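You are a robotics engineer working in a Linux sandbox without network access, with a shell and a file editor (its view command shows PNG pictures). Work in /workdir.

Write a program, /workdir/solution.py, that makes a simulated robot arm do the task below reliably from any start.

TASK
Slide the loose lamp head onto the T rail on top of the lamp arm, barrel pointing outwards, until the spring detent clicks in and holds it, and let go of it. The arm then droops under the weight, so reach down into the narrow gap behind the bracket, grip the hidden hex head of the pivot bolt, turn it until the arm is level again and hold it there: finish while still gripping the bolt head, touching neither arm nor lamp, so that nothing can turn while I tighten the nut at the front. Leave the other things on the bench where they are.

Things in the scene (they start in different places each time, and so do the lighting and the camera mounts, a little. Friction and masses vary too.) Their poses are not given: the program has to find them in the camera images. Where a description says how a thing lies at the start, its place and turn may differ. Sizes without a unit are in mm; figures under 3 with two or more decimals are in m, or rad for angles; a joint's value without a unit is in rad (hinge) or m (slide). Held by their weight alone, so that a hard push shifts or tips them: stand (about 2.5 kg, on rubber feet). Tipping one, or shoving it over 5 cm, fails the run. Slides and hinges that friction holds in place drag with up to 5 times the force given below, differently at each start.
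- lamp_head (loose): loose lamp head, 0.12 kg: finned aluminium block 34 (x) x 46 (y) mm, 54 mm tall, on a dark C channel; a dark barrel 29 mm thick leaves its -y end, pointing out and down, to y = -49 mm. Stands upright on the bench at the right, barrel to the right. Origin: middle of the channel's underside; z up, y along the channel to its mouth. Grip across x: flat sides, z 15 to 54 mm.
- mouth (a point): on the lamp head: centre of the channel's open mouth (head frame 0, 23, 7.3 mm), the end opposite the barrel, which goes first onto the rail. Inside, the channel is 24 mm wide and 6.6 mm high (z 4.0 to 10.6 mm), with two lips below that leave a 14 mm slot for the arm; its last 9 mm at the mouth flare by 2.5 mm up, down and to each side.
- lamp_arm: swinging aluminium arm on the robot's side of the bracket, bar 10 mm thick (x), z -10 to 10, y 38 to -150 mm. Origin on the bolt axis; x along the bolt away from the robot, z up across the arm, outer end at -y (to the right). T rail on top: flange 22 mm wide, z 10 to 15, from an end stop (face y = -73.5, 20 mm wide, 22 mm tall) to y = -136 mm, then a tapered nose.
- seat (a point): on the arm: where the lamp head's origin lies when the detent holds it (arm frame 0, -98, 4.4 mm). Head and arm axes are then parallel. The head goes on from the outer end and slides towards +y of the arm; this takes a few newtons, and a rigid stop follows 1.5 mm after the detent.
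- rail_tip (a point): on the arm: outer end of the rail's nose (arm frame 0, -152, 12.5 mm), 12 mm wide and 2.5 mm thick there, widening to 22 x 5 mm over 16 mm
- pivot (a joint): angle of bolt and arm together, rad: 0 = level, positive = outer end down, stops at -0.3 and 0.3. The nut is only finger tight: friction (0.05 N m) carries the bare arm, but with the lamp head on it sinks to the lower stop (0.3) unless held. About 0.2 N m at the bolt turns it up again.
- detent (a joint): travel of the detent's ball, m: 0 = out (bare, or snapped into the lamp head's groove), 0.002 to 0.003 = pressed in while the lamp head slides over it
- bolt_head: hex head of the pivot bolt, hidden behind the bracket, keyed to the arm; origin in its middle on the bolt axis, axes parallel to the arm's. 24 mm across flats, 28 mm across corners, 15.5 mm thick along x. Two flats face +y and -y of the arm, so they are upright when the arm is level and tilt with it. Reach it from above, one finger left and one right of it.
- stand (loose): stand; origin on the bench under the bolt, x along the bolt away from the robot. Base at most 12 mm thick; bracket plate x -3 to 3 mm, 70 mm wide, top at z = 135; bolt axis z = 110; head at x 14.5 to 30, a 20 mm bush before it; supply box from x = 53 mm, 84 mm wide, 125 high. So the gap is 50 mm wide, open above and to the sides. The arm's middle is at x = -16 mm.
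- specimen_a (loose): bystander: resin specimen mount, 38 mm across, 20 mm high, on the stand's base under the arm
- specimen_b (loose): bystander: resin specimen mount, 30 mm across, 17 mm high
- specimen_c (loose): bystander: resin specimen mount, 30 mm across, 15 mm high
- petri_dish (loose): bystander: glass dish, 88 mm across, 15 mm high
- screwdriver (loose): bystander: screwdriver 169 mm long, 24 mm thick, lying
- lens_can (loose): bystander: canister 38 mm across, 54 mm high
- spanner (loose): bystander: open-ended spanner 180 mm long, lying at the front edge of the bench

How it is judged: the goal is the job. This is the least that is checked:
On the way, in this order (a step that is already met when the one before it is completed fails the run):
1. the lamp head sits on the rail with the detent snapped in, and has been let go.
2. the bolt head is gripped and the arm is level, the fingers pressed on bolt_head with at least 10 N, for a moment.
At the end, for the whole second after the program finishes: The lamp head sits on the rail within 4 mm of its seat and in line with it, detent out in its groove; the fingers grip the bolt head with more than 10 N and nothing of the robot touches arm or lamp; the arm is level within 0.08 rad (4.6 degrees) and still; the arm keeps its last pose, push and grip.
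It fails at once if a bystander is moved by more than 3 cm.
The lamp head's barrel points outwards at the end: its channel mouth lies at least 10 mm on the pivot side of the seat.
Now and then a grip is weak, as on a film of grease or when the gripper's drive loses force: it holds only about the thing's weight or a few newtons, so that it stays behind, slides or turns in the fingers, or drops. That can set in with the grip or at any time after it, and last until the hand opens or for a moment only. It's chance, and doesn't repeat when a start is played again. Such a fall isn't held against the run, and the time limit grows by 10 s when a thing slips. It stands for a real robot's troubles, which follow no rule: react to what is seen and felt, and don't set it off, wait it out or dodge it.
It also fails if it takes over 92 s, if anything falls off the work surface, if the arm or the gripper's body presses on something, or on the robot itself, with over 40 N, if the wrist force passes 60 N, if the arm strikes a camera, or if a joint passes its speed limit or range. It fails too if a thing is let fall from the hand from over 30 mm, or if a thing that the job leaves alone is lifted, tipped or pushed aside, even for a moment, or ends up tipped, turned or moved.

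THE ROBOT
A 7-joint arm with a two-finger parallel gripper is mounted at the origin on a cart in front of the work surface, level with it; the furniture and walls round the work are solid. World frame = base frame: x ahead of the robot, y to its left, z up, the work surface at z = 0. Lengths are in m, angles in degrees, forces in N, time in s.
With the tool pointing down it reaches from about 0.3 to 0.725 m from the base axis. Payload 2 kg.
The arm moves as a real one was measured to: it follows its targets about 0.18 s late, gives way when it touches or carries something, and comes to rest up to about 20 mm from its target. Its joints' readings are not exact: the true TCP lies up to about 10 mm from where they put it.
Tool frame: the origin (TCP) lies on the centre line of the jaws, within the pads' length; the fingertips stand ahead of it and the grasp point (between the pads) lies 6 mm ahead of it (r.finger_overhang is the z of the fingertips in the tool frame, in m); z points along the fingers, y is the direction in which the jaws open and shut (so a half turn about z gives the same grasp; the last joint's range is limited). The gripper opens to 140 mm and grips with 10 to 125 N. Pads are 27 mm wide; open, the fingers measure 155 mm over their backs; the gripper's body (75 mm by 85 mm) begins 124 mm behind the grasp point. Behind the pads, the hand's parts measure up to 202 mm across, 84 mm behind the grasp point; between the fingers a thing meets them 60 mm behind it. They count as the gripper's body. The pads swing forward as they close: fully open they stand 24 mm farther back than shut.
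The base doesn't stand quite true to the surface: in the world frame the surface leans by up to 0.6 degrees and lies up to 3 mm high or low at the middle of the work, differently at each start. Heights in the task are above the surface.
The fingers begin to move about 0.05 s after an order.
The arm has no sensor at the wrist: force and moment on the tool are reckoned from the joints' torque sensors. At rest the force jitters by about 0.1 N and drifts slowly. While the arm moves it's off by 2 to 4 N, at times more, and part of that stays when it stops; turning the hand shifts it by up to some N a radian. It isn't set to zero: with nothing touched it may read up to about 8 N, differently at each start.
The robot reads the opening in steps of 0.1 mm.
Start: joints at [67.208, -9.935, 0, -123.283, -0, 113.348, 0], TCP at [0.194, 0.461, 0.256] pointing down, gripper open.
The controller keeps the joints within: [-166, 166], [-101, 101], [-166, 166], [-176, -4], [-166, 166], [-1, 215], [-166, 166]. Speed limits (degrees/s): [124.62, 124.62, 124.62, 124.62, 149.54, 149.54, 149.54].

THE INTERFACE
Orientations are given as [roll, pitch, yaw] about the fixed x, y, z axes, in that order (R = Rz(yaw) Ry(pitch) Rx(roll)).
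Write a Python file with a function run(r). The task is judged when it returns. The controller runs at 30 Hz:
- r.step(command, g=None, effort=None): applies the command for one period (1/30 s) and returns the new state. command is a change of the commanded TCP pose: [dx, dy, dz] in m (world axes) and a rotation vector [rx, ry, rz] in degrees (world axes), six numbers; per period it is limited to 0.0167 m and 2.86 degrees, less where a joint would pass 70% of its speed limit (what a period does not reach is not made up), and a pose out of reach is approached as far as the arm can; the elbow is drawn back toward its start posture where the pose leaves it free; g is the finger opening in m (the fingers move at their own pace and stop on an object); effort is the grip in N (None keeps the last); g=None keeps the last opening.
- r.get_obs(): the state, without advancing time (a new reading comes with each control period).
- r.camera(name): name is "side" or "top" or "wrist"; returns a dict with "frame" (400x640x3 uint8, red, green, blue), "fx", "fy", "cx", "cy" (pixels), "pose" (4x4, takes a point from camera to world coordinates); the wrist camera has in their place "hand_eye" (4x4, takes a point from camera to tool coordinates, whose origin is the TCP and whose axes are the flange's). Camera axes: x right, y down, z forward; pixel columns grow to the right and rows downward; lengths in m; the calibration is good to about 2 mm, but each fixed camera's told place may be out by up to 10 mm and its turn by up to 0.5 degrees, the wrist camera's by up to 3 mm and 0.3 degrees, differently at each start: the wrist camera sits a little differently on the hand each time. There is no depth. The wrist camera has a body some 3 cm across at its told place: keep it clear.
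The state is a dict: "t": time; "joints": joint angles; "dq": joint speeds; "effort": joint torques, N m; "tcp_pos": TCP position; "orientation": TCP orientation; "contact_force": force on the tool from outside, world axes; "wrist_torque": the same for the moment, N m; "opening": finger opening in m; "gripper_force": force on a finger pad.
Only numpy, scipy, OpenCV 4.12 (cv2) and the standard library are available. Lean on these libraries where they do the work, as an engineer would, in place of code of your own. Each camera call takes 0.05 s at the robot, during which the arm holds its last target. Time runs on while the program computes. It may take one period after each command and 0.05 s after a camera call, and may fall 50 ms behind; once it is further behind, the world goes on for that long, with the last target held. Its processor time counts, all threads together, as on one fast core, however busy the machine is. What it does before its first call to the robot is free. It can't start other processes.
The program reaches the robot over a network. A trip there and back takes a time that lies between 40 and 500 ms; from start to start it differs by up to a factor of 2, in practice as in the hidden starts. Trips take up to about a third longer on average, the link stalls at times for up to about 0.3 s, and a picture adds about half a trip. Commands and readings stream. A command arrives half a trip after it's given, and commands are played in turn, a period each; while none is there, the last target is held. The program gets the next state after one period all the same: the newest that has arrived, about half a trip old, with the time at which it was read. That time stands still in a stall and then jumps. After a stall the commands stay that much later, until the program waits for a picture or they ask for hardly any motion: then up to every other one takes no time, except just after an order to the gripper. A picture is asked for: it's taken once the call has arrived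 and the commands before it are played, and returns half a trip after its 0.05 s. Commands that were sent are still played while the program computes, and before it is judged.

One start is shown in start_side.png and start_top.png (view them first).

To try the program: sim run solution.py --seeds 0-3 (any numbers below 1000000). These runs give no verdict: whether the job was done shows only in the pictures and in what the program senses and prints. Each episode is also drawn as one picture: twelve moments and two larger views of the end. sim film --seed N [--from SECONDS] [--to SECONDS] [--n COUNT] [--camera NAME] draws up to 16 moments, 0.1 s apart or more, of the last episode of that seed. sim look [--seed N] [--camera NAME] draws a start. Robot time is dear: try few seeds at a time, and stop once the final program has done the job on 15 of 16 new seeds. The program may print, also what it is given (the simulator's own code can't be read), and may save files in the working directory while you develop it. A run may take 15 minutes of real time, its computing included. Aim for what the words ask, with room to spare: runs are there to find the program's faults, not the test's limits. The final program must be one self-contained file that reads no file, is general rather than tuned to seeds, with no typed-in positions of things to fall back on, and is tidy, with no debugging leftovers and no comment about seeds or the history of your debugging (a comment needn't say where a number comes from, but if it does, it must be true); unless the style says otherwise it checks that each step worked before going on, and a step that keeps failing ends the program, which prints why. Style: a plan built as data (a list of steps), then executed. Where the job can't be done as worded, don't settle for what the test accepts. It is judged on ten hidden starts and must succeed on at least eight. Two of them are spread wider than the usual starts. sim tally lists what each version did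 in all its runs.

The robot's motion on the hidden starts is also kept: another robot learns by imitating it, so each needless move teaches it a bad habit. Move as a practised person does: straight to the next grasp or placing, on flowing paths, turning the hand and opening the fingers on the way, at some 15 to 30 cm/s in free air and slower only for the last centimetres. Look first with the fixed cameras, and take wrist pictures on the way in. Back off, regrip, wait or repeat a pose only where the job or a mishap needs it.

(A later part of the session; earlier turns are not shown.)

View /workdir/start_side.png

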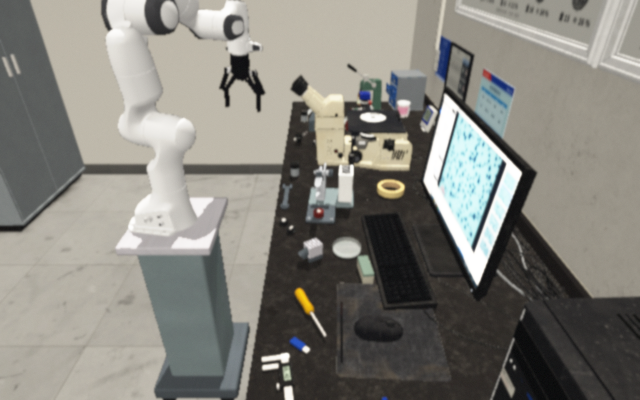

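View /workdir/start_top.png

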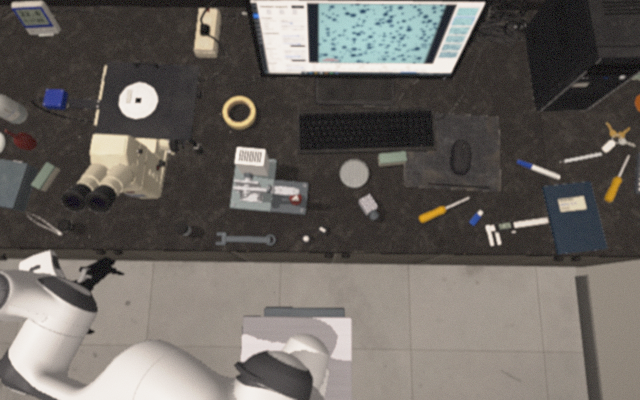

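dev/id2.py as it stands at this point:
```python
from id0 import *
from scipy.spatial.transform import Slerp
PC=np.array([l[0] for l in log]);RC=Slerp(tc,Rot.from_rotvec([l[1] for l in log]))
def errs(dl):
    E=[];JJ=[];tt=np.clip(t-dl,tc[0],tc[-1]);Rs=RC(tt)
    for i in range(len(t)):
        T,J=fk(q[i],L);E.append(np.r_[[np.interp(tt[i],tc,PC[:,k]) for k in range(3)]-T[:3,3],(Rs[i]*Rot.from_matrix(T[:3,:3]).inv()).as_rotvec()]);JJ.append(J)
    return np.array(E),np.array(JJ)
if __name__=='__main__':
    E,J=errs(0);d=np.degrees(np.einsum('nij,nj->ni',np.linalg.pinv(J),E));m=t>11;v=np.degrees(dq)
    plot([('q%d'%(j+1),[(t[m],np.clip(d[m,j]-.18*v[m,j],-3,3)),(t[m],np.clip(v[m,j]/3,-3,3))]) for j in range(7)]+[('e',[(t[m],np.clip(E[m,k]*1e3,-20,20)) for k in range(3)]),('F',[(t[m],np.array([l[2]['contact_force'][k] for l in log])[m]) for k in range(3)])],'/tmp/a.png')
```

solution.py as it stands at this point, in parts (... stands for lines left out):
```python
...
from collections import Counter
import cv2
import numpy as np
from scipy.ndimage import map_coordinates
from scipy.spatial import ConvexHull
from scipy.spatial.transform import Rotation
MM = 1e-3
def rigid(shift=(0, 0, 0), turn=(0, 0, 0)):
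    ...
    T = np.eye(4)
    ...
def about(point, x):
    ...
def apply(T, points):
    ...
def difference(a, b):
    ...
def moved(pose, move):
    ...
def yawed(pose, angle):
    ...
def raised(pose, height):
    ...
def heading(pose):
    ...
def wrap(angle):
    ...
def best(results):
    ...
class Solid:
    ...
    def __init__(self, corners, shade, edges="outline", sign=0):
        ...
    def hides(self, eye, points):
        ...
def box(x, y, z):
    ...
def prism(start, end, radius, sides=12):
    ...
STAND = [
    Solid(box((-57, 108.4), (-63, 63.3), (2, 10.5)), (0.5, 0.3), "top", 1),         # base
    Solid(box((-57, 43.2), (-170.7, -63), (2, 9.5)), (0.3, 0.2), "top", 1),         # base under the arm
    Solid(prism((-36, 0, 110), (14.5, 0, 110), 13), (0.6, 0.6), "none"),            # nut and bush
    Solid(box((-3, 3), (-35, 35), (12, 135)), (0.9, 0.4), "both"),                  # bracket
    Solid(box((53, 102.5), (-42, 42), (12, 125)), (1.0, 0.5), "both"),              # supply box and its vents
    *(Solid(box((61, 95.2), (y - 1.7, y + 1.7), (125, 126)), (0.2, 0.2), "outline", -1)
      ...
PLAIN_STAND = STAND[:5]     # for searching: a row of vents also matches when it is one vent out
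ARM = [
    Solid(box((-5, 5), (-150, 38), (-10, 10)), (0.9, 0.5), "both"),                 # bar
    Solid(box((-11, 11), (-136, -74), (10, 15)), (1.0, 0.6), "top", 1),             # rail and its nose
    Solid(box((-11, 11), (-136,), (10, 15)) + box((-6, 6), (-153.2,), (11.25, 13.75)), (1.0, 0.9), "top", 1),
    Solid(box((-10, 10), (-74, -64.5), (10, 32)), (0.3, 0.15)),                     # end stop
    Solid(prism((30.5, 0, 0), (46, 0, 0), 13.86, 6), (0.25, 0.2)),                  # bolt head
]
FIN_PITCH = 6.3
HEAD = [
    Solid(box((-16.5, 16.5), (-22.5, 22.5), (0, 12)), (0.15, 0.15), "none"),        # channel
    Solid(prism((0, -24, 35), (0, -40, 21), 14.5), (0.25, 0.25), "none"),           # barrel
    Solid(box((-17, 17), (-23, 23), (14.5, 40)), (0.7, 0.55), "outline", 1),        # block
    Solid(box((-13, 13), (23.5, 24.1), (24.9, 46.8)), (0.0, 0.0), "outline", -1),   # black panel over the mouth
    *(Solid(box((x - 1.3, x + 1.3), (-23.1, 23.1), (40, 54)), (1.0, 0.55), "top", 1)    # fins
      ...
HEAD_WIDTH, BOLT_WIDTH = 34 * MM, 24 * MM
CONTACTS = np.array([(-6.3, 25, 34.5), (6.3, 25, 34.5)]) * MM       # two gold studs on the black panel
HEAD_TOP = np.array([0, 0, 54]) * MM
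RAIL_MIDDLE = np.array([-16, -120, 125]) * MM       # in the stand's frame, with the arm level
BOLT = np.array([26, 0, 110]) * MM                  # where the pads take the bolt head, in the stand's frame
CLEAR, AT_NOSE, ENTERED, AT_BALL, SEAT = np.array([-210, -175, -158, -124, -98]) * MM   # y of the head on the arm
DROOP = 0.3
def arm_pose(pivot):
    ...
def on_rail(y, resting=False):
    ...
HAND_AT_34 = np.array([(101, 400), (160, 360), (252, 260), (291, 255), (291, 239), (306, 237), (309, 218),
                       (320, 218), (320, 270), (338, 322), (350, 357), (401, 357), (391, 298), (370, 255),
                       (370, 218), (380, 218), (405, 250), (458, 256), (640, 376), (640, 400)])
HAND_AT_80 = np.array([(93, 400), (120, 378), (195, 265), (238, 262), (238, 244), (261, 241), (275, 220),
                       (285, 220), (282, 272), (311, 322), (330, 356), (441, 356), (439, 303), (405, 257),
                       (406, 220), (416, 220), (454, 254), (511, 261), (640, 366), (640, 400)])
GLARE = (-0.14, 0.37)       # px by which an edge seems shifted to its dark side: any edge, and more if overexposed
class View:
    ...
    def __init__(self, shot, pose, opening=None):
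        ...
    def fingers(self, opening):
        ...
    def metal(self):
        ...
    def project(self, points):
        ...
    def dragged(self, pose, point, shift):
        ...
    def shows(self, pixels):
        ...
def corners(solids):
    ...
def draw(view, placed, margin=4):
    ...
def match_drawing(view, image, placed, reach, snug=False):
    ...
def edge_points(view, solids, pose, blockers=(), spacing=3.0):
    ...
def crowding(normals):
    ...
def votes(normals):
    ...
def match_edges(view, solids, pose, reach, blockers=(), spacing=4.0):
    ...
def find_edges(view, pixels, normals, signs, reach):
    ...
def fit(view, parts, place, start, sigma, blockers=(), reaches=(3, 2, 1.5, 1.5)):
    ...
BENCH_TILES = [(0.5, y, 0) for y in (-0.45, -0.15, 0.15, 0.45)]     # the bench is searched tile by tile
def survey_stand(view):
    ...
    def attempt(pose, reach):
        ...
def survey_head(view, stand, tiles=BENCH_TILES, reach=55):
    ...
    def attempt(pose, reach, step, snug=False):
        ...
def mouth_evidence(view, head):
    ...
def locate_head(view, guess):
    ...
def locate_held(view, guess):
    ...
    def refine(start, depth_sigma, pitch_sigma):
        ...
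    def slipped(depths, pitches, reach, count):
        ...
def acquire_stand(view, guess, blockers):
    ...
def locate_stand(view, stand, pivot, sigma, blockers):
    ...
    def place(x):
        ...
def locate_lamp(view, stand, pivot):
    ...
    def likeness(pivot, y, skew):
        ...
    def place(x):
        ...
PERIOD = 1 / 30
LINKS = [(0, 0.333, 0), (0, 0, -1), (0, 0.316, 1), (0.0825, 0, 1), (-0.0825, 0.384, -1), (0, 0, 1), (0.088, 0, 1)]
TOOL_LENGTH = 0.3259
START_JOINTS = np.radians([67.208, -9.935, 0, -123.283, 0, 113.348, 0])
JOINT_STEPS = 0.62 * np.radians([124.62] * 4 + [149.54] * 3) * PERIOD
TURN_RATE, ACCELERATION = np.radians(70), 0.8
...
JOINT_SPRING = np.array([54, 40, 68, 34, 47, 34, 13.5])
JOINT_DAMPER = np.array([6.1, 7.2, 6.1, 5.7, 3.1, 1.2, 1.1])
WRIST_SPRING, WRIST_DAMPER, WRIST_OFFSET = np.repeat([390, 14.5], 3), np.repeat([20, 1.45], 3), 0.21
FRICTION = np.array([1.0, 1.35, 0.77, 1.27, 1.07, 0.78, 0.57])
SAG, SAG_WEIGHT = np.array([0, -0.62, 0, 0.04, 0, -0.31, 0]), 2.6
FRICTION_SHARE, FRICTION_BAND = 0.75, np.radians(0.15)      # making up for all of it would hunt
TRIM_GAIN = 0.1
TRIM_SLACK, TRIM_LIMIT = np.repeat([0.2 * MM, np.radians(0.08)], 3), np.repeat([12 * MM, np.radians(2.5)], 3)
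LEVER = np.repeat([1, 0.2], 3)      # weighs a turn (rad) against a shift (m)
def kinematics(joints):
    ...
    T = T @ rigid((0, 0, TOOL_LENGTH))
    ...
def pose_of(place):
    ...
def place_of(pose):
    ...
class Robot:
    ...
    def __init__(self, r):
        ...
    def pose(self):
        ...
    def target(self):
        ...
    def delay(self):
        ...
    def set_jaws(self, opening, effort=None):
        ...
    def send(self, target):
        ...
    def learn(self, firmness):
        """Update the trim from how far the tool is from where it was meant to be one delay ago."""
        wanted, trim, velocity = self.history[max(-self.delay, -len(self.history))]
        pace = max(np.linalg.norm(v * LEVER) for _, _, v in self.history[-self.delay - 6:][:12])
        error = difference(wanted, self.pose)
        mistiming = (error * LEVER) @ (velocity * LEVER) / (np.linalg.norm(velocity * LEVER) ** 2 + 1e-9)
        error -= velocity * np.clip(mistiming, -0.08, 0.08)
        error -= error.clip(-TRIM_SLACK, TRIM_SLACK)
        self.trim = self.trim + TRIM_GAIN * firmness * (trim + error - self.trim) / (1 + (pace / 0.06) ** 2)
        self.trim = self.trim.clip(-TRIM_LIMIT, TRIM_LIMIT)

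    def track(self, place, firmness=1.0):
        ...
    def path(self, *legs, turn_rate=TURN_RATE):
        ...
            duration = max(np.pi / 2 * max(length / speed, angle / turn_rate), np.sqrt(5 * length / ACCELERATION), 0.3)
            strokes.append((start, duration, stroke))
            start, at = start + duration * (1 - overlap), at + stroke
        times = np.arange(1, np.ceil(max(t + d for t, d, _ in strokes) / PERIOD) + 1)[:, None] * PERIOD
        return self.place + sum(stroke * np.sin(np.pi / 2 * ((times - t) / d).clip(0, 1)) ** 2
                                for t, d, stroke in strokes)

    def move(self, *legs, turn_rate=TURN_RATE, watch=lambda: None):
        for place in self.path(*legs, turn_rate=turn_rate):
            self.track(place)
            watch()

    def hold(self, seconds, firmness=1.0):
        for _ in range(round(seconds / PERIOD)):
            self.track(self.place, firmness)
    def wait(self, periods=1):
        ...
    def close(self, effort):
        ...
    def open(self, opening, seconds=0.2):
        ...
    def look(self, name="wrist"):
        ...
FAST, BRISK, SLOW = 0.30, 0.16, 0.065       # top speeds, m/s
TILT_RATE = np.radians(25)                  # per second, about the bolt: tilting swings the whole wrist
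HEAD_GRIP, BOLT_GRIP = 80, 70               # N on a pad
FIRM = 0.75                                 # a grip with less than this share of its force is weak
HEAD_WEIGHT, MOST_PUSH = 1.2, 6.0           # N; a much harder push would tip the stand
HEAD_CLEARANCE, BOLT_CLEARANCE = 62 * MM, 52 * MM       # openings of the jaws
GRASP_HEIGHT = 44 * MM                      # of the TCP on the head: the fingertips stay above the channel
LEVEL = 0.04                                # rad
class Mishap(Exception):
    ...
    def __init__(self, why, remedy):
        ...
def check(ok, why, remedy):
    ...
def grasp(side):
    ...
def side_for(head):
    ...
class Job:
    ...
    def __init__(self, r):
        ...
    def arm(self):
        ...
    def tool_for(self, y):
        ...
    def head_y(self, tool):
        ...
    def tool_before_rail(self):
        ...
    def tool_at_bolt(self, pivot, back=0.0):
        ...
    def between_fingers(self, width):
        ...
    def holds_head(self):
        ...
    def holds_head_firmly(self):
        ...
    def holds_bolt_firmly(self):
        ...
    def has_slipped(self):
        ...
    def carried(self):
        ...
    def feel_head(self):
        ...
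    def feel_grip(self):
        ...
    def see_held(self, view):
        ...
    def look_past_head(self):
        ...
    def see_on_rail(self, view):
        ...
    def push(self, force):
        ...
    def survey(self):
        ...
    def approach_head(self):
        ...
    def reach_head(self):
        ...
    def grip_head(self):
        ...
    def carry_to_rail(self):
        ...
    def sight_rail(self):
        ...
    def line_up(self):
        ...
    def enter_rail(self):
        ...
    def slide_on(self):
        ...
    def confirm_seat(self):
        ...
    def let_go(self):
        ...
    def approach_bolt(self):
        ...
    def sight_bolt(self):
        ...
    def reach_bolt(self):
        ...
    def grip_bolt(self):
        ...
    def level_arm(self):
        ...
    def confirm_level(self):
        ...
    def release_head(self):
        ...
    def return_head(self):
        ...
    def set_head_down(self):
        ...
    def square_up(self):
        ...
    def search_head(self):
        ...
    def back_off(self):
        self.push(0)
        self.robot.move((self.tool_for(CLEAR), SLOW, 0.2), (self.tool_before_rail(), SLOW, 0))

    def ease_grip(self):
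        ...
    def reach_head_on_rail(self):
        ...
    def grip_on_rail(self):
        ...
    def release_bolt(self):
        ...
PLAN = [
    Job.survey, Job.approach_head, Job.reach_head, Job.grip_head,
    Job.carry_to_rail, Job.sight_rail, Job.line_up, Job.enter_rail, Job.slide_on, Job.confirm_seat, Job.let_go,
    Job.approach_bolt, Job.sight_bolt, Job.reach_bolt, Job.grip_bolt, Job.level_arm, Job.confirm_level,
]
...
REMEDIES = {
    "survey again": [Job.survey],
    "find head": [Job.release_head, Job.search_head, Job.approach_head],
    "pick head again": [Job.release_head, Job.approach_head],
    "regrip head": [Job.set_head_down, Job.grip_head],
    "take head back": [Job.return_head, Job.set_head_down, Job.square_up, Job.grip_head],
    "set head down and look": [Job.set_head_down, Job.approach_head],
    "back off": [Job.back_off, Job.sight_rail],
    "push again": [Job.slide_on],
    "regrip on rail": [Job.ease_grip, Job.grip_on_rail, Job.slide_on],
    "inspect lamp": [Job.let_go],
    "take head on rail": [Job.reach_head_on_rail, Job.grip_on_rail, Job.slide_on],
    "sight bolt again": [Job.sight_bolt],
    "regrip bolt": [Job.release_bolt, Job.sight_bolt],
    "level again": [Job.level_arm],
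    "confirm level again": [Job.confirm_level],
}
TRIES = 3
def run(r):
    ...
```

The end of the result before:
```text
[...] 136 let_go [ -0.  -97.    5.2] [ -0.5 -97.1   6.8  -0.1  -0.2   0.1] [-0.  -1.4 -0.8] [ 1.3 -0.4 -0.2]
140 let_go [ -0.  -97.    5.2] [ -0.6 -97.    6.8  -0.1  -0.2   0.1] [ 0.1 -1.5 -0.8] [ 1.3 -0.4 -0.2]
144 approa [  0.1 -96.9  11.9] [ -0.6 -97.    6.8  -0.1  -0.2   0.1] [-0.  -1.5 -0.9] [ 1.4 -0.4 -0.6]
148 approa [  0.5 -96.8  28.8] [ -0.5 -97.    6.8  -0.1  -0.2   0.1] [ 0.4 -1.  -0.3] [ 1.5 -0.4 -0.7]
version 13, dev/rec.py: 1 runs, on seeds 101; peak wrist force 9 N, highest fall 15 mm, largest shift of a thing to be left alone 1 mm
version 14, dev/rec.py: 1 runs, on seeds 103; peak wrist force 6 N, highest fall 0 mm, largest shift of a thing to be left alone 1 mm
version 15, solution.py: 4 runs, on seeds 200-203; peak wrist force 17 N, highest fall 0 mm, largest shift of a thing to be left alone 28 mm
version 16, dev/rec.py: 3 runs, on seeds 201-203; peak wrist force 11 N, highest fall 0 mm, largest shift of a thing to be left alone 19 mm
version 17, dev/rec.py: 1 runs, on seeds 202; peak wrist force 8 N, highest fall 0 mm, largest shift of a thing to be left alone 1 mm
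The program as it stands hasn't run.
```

```bash
cd /workdir && python3 - <<'E'
exec(open('dev/ed.py').read())
rep('''    def move(self, *legs, turn_rate=TURN_RATE, watch=lambda: None):
        for place in self.path(*legs, turn_rate=turn_rate):
            self.track(place)''','''    def move(self, *legs, turn_rate=TURN_RATE, firmness=1.0, watch=lambda: None):
        for place in self.path(*legs, turn_rate=turn_rate):
            self.track(place, firmness)''')
rep("(self.tool_before_rail(), SLOW, 0))","(self.tool_before_rail(), SLOW, 0), firmness=0.0)")
rep('''"""Update the trim from how far the tool is from where it was meant to be one delay ago."""''','''"""Update the trim from how far the tool is from where it was meant to be one delay ago.

        firmness scales the update: 0 is for when a contact keeps the tool from its place.
        """''')
save()
E
awk 'length>120{print FILENAME": "FNR": "length}' solution.py; sim run solution.py --seeds 300-303
```

```text
seed 300: ran (27.91 s, 1.31 s of it while the program computed)
  peaks (forces smoothed over 0.04 s; joint_speed as a share of its limit): {'wrist_N': 7.65, 'joint_speed': 0.45}
  printed:
    Done: the lamp head is seated and the arm is held +0.2 degrees from level.
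seed 301: ran (26.23 s, 1.37 s of it while the program computed)
  peaks (forces smoothed over 0.04 s; joint_speed as a share of its limit): {'wrist_N': 6.05, 'joint_speed': 0.62}
  printed:
    Done: the lamp head is seated and the arm is held -0.5 degrees from level.
seed 302: ran (26.57 s, 1.42 s of it while the program computed)
  peaks (forces smoothed over 0.04 s; joint_speed as a share of its limit): {'wrist_N': 8.47, 'joint_speed': 0.59}
  printed:
    Done: the lamp head is seated and the arm is held +0.6 degrees from level.
seed 303: ran (25.62 s, 1.28 s of it while the program computed)
  peaks (forces smoothed over 0.04 s; joint_speed as a share of its limit): {'wrist_N': 9.3, 'joint_speed': 0.6}
  printed:
    Done: the lamp head is seated and the arm is held +0.6 degrees from level.
seed 300 drawn, picture: /workdir/pics/film_38_300.png
seed 301 drawn, picture: /workdir/pics/film_38_301.png
seed 302 drawn, picture: /workdir/pics/film_38_302.png
seed 303 drawn, picture: /workdir/pics/film_38_303.png
4 run
```

View /workdir/pics/film_38_303.png

```bash
cd /workdir && sim tally | tail -2
```

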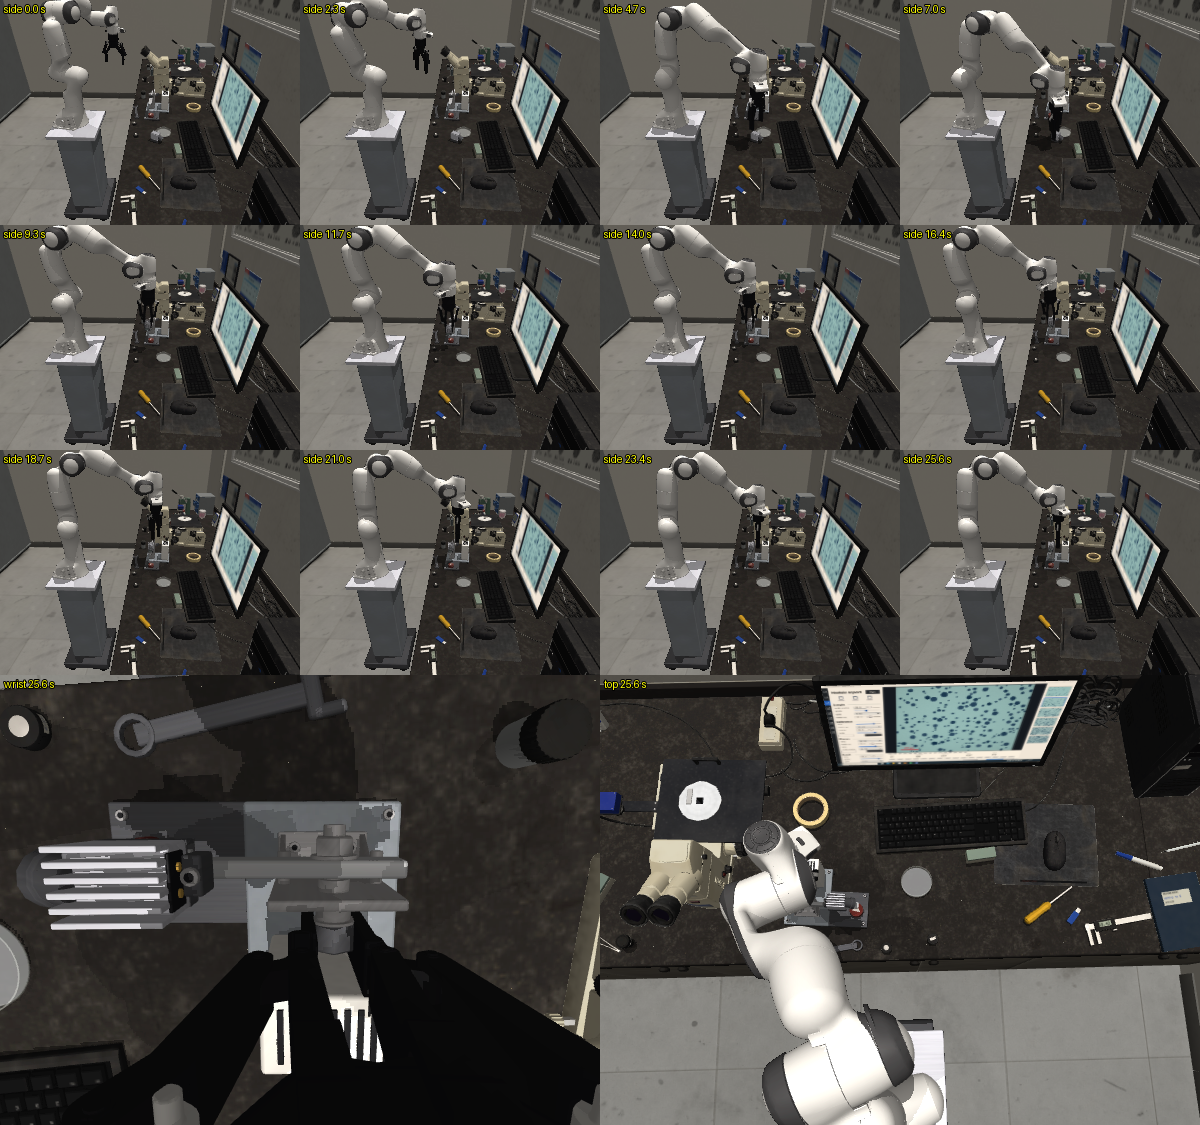

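```text
version 17, dev/rec.py: 1 runs, on seeds 202; peak wrist force 8 N, highest fall 0 mm, largest shift of a thing to be left alone 1 mm
version 18, solution.py as it stands: 4 runs, on seeds 300-303; peak wrist force 9 N, highest fall 0 mm, largest shift of a thing to be left alone 1 mm
```

```bash
cd /workdir && sim run solution.py --seeds 304-309; sim tally | tail -1
```

```text
seed 304: ran (27.92 s, 1.32 s of it while the program computed)
  peaks (forces smoothed over 0.04 s; joint_speed as a share of its limit): {'wrist_N': 8.35, 'joint_speed': 0.5}
  printed:
    Done: the lamp head is seated and the arm is held +0.7 degrees from level.
seed 305: ran (26.92 s, 1.37 s of it while the program computed)
  peaks (forces smoothed over 0.04 s; joint_speed as a share of its limit): {'wrist_N': 8.63, 'joint_speed': 0.53}
  printed:
    Done: the lamp head is seated and the arm is held +0.5 degrees from level.
seed 306: ran (25.74 s, 1.28 s of it while the program computed)
  peaks (forces smoothed over 0.04 s; joint_speed as a share of its limit): {'wrist_N': 7.83, 'joint_speed': 0.61}
  printed:
    Done: the lamp head is seated and the arm is held +0.6 degrees from level.
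seed 307: ran (28.22 s, 1.36 s of it while the program computed)
  peaks (forces smoothed over 0.04 s; joint_speed as a share of its limit): {'wrist_N': 9.39, 'joint_speed': 0.41}
  printed:
    Done: the lamp head is seated and the arm is held +0.5 degrees from level.
seed 308: ran (25.91 s, 1.35 s of it while the program computed)
  peaks (forces smoothed over 0.04 s; joint_speed as a share of its limit): {'wrist_N': 8.36, 'joint_speed': 0.55}
  printed:
    Done: the lamp head is seated and the arm is held -0.7 degrees from level.
seed 309: ran (25.45 s, 1.3 s of it while the program computed)
  peaks (forces smoothed over 0.04 s; joint_speed as a share of its limit): {'wrist_N': 8.43, 'joint_speed': 0.4}
  printed:
    Done: the lamp head is seated and the arm is held +1.2 degrees from level.
seed 304 drawn, picture: /workdir/pics/film_44_304.png
seed 305 drawn, picture: /workdir/pics/film_44_305.png
seed 306 drawn, picture: /workdir/pics/film_44_306.png
seed 307 drawn, picture: /workdir/pics/film_44_307.png
seed 308 drawn, picture: /workdir/pics/film_44_308.png
seed 309 drawn, picture: /workdir/pics/film_44_309.png
6 run
version 18, solution.py as it stands: 10 runs, on seeds 300-309; peak wrist force 9 N, highest fall 1 mm, largest shift of a thing to be left alone 1 mm
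```

```bash
cd /workdir && sim run solution.py --seeds 310-315; sim tally | tail -1; python3 - <<'E'
import cv2,glob,numpy as np
ims=[]
for s in range(300,316):
    im=cv2.imread(sorted(glob.glob(f'/workdir/pics/film_*_{s}.png'))[-1])[675:,:600][60:360,:480]
    im=cv2.convertScaleAbs(im,alpha=1.3);cv2.putText(im,str(s),(5,25),0,.8,(0,255,255),2);ims.append(im)
cv2.imwrite('/tmp/a.png',np.vstack([np.hstack(ims[i:i+4]) for i in range(0,16,4)]))
E
```

View /tmp/a.png

```text
seed 310: ran (25.19 s, 1.28 s of it while the program computed)
  peaks (forces smoothed over 0.04 s; joint_speed as a share of its limit): {'wrist_N': 8.89, 'joint_speed': 0.43}
  printed:
    Done: the lamp head is seated and the arm is held +0.9 degrees from level.
seed 311: ran (28.93 s, 1.29 s of it while the program computed)
  peaks (forces smoothed over 0.04 s; joint_speed as a share of its limit): {'wrist_N': 9.33, 'joint_speed': 0.61}
  printed:
    Done: the lamp head is seated and the arm is held +0.9 degrees from level.
seed 312: ran (26.76 s, 1.27 s of it while the program computed)
  peaks (forces smoothed over 0.04 s; joint_speed as a share of its limit): {'wrist_N': 7.62, 'joint_speed': 0.42}
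  printed:
    Done: the lamp head is seated and the arm is held +1.0 degrees from level.
seed 313: ran (30.93 s, 1.35 s of it while the program computed)
  peaks (forces smoothed over 0.04 s; joint_speed as a share of its limit): {'wrist_N': 6.22, 'joint_speed': 0.56}
  printed:
    carry_to_rail: the grip on the lamp head has weakened; remedy: regrip head.
    Done: the lamp head is seated and the arm is held +0.3 degrees from level.
seed 314: ran (29.37 s, 1.32 s of it while the program computed)
  peaks (forces smoothed over 0.04 s; joint_speed as a share of its limit): {'wrist_N': 7.57, 'joint_speed': 0.53}
  printed:
    Done: the lamp head is seated and the arm is held +1.4 degrees from level.
seed 315: ran (28.56 s, 1.67 s of it while the program computed)
  peaks (forces smoothed over 0.04 s; joint_speed as a share of its limit): {'wrist_N': 7.22, 'joint_speed': 0.48}
  printed:
    confirm_level: the arm is not level; remedy: level again.
    Done: the lamp head is seated and the arm is held -0.3 degrees from level.
seed 310 drawn, picture: /workdir/pics/film_50_310.png
seed 311 drawn, picture: /workdir/pics/film_50_311.png
seed 312 drawn, picture: /workdir/pics/film_50_312.png
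seed 313 drawn, picture: /workdir/pics/film_50_313.png
seed 314 drawn, picture: /workdir/pics/film_50_314.png
seed 315 drawn, picture: /workdir/pics/film_50_315.png
6 run
version 18, solution.py as it stands: 16 runs, on seeds 300-315; peak wrist force 9 N, highest fall 1 mm, largest shift of a thing to be left alone 1 mm
```

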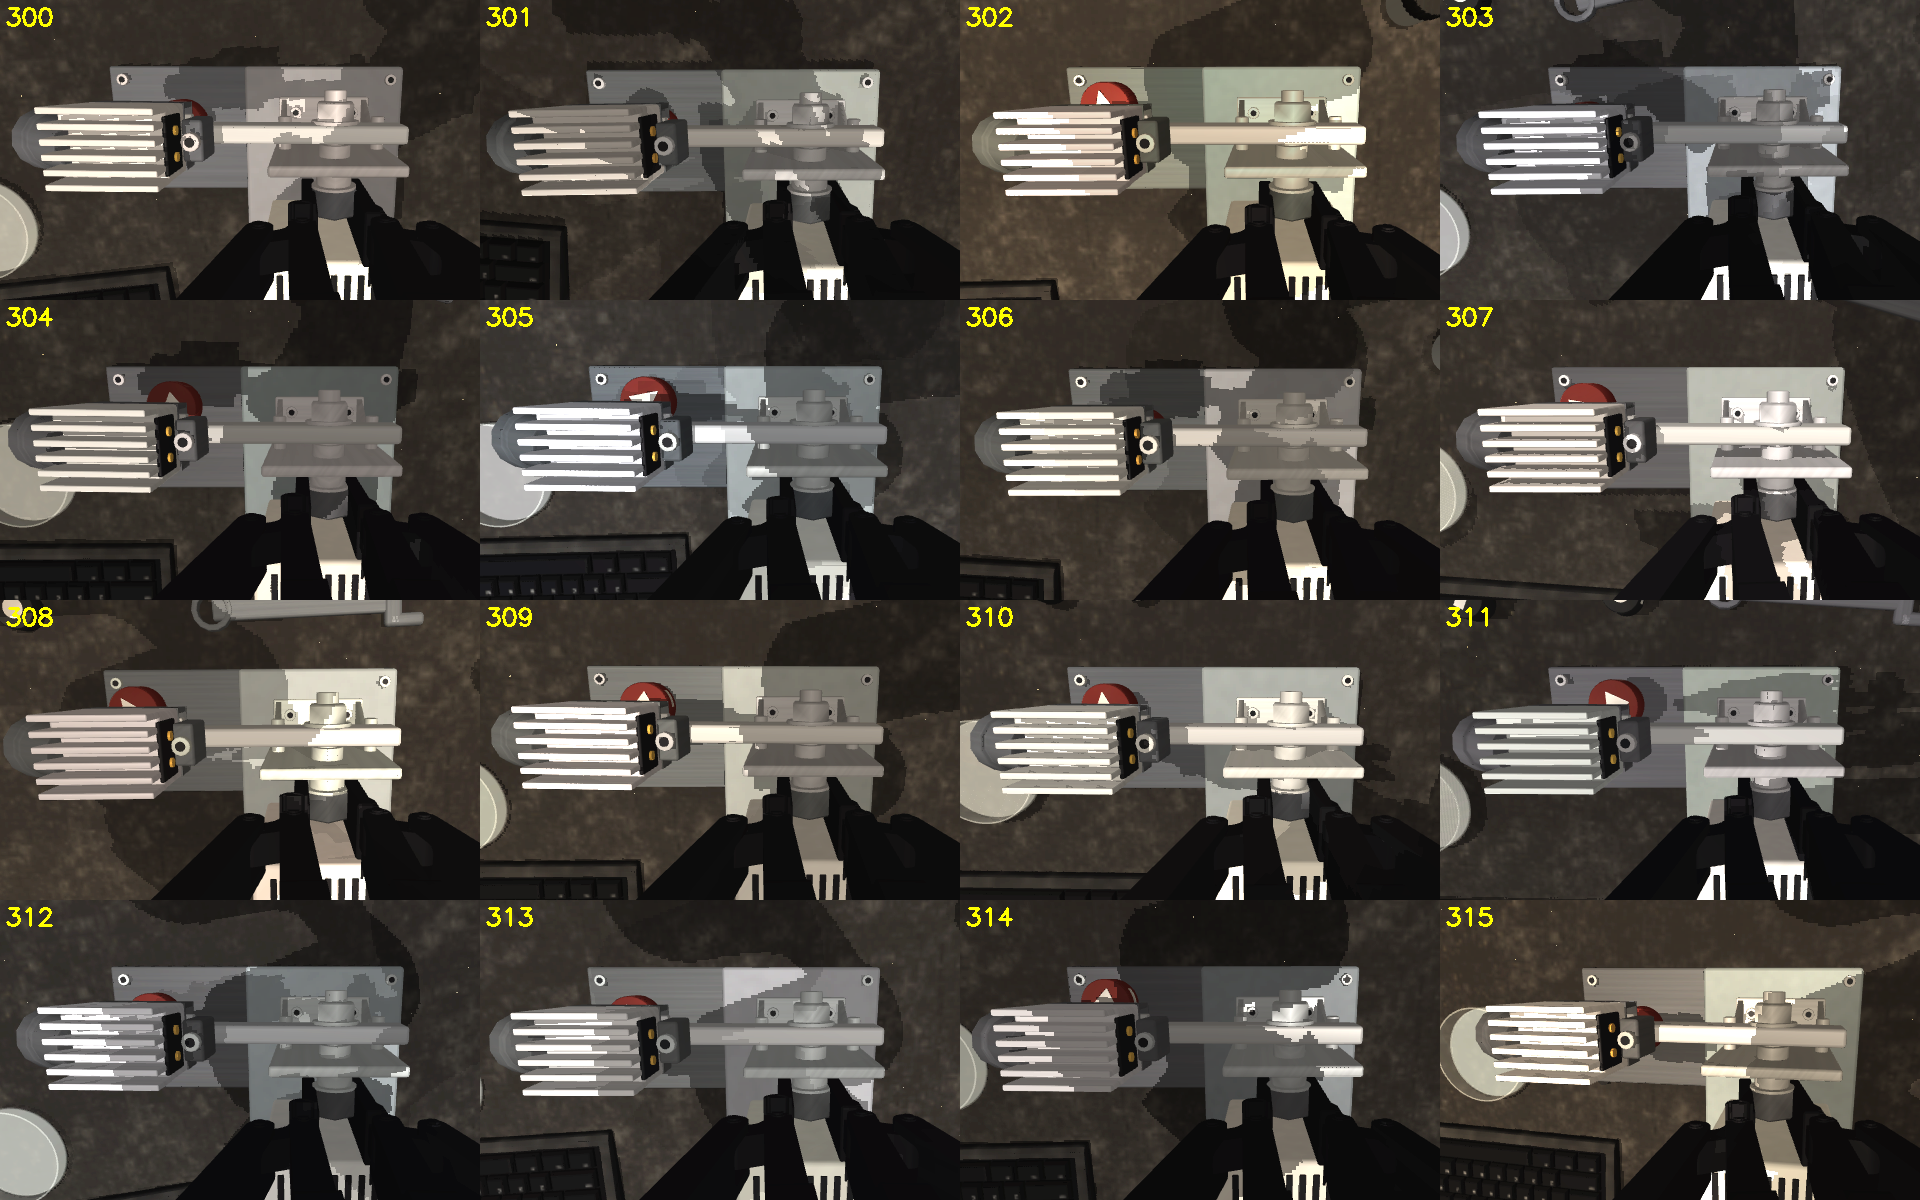

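```bash
cd /workdir && grep -niE 'seed|debug|pickle|open\(["'"'"']|imread|imwrite|todo' solution.py; grep -n '^import\|^from\|print(' solution.py; wc -l solution.py; sim tally | tail -1
```

```text
6:from collections import Counter
8:import cv2
9:import numpy as np
10:from scipy.ndimage import map_coordinates
11:from scipy.spatial import ConvexHull
12:from scipy.spatial.transform import Rotation
1060:                print(f"Giving up in {step.__name__}: {mishap}, and '{mishap.remedy}' has not helped.")
1062:            print(f"{step.__name__}: {mishap}; remedy: {mishap.remedy}.")
1065:    print(f"Done: the lamp head is seated and the arm is held {np.degrees(job.pivot):+.1f} degrees from level.")
1065 solution.py
version 18, solution.py as it stands: 16 runs, on seeds 300-315; peak wrist force 9 N, highest fall 1 mm, largest shift of a thing to be left alone 1 mm
```

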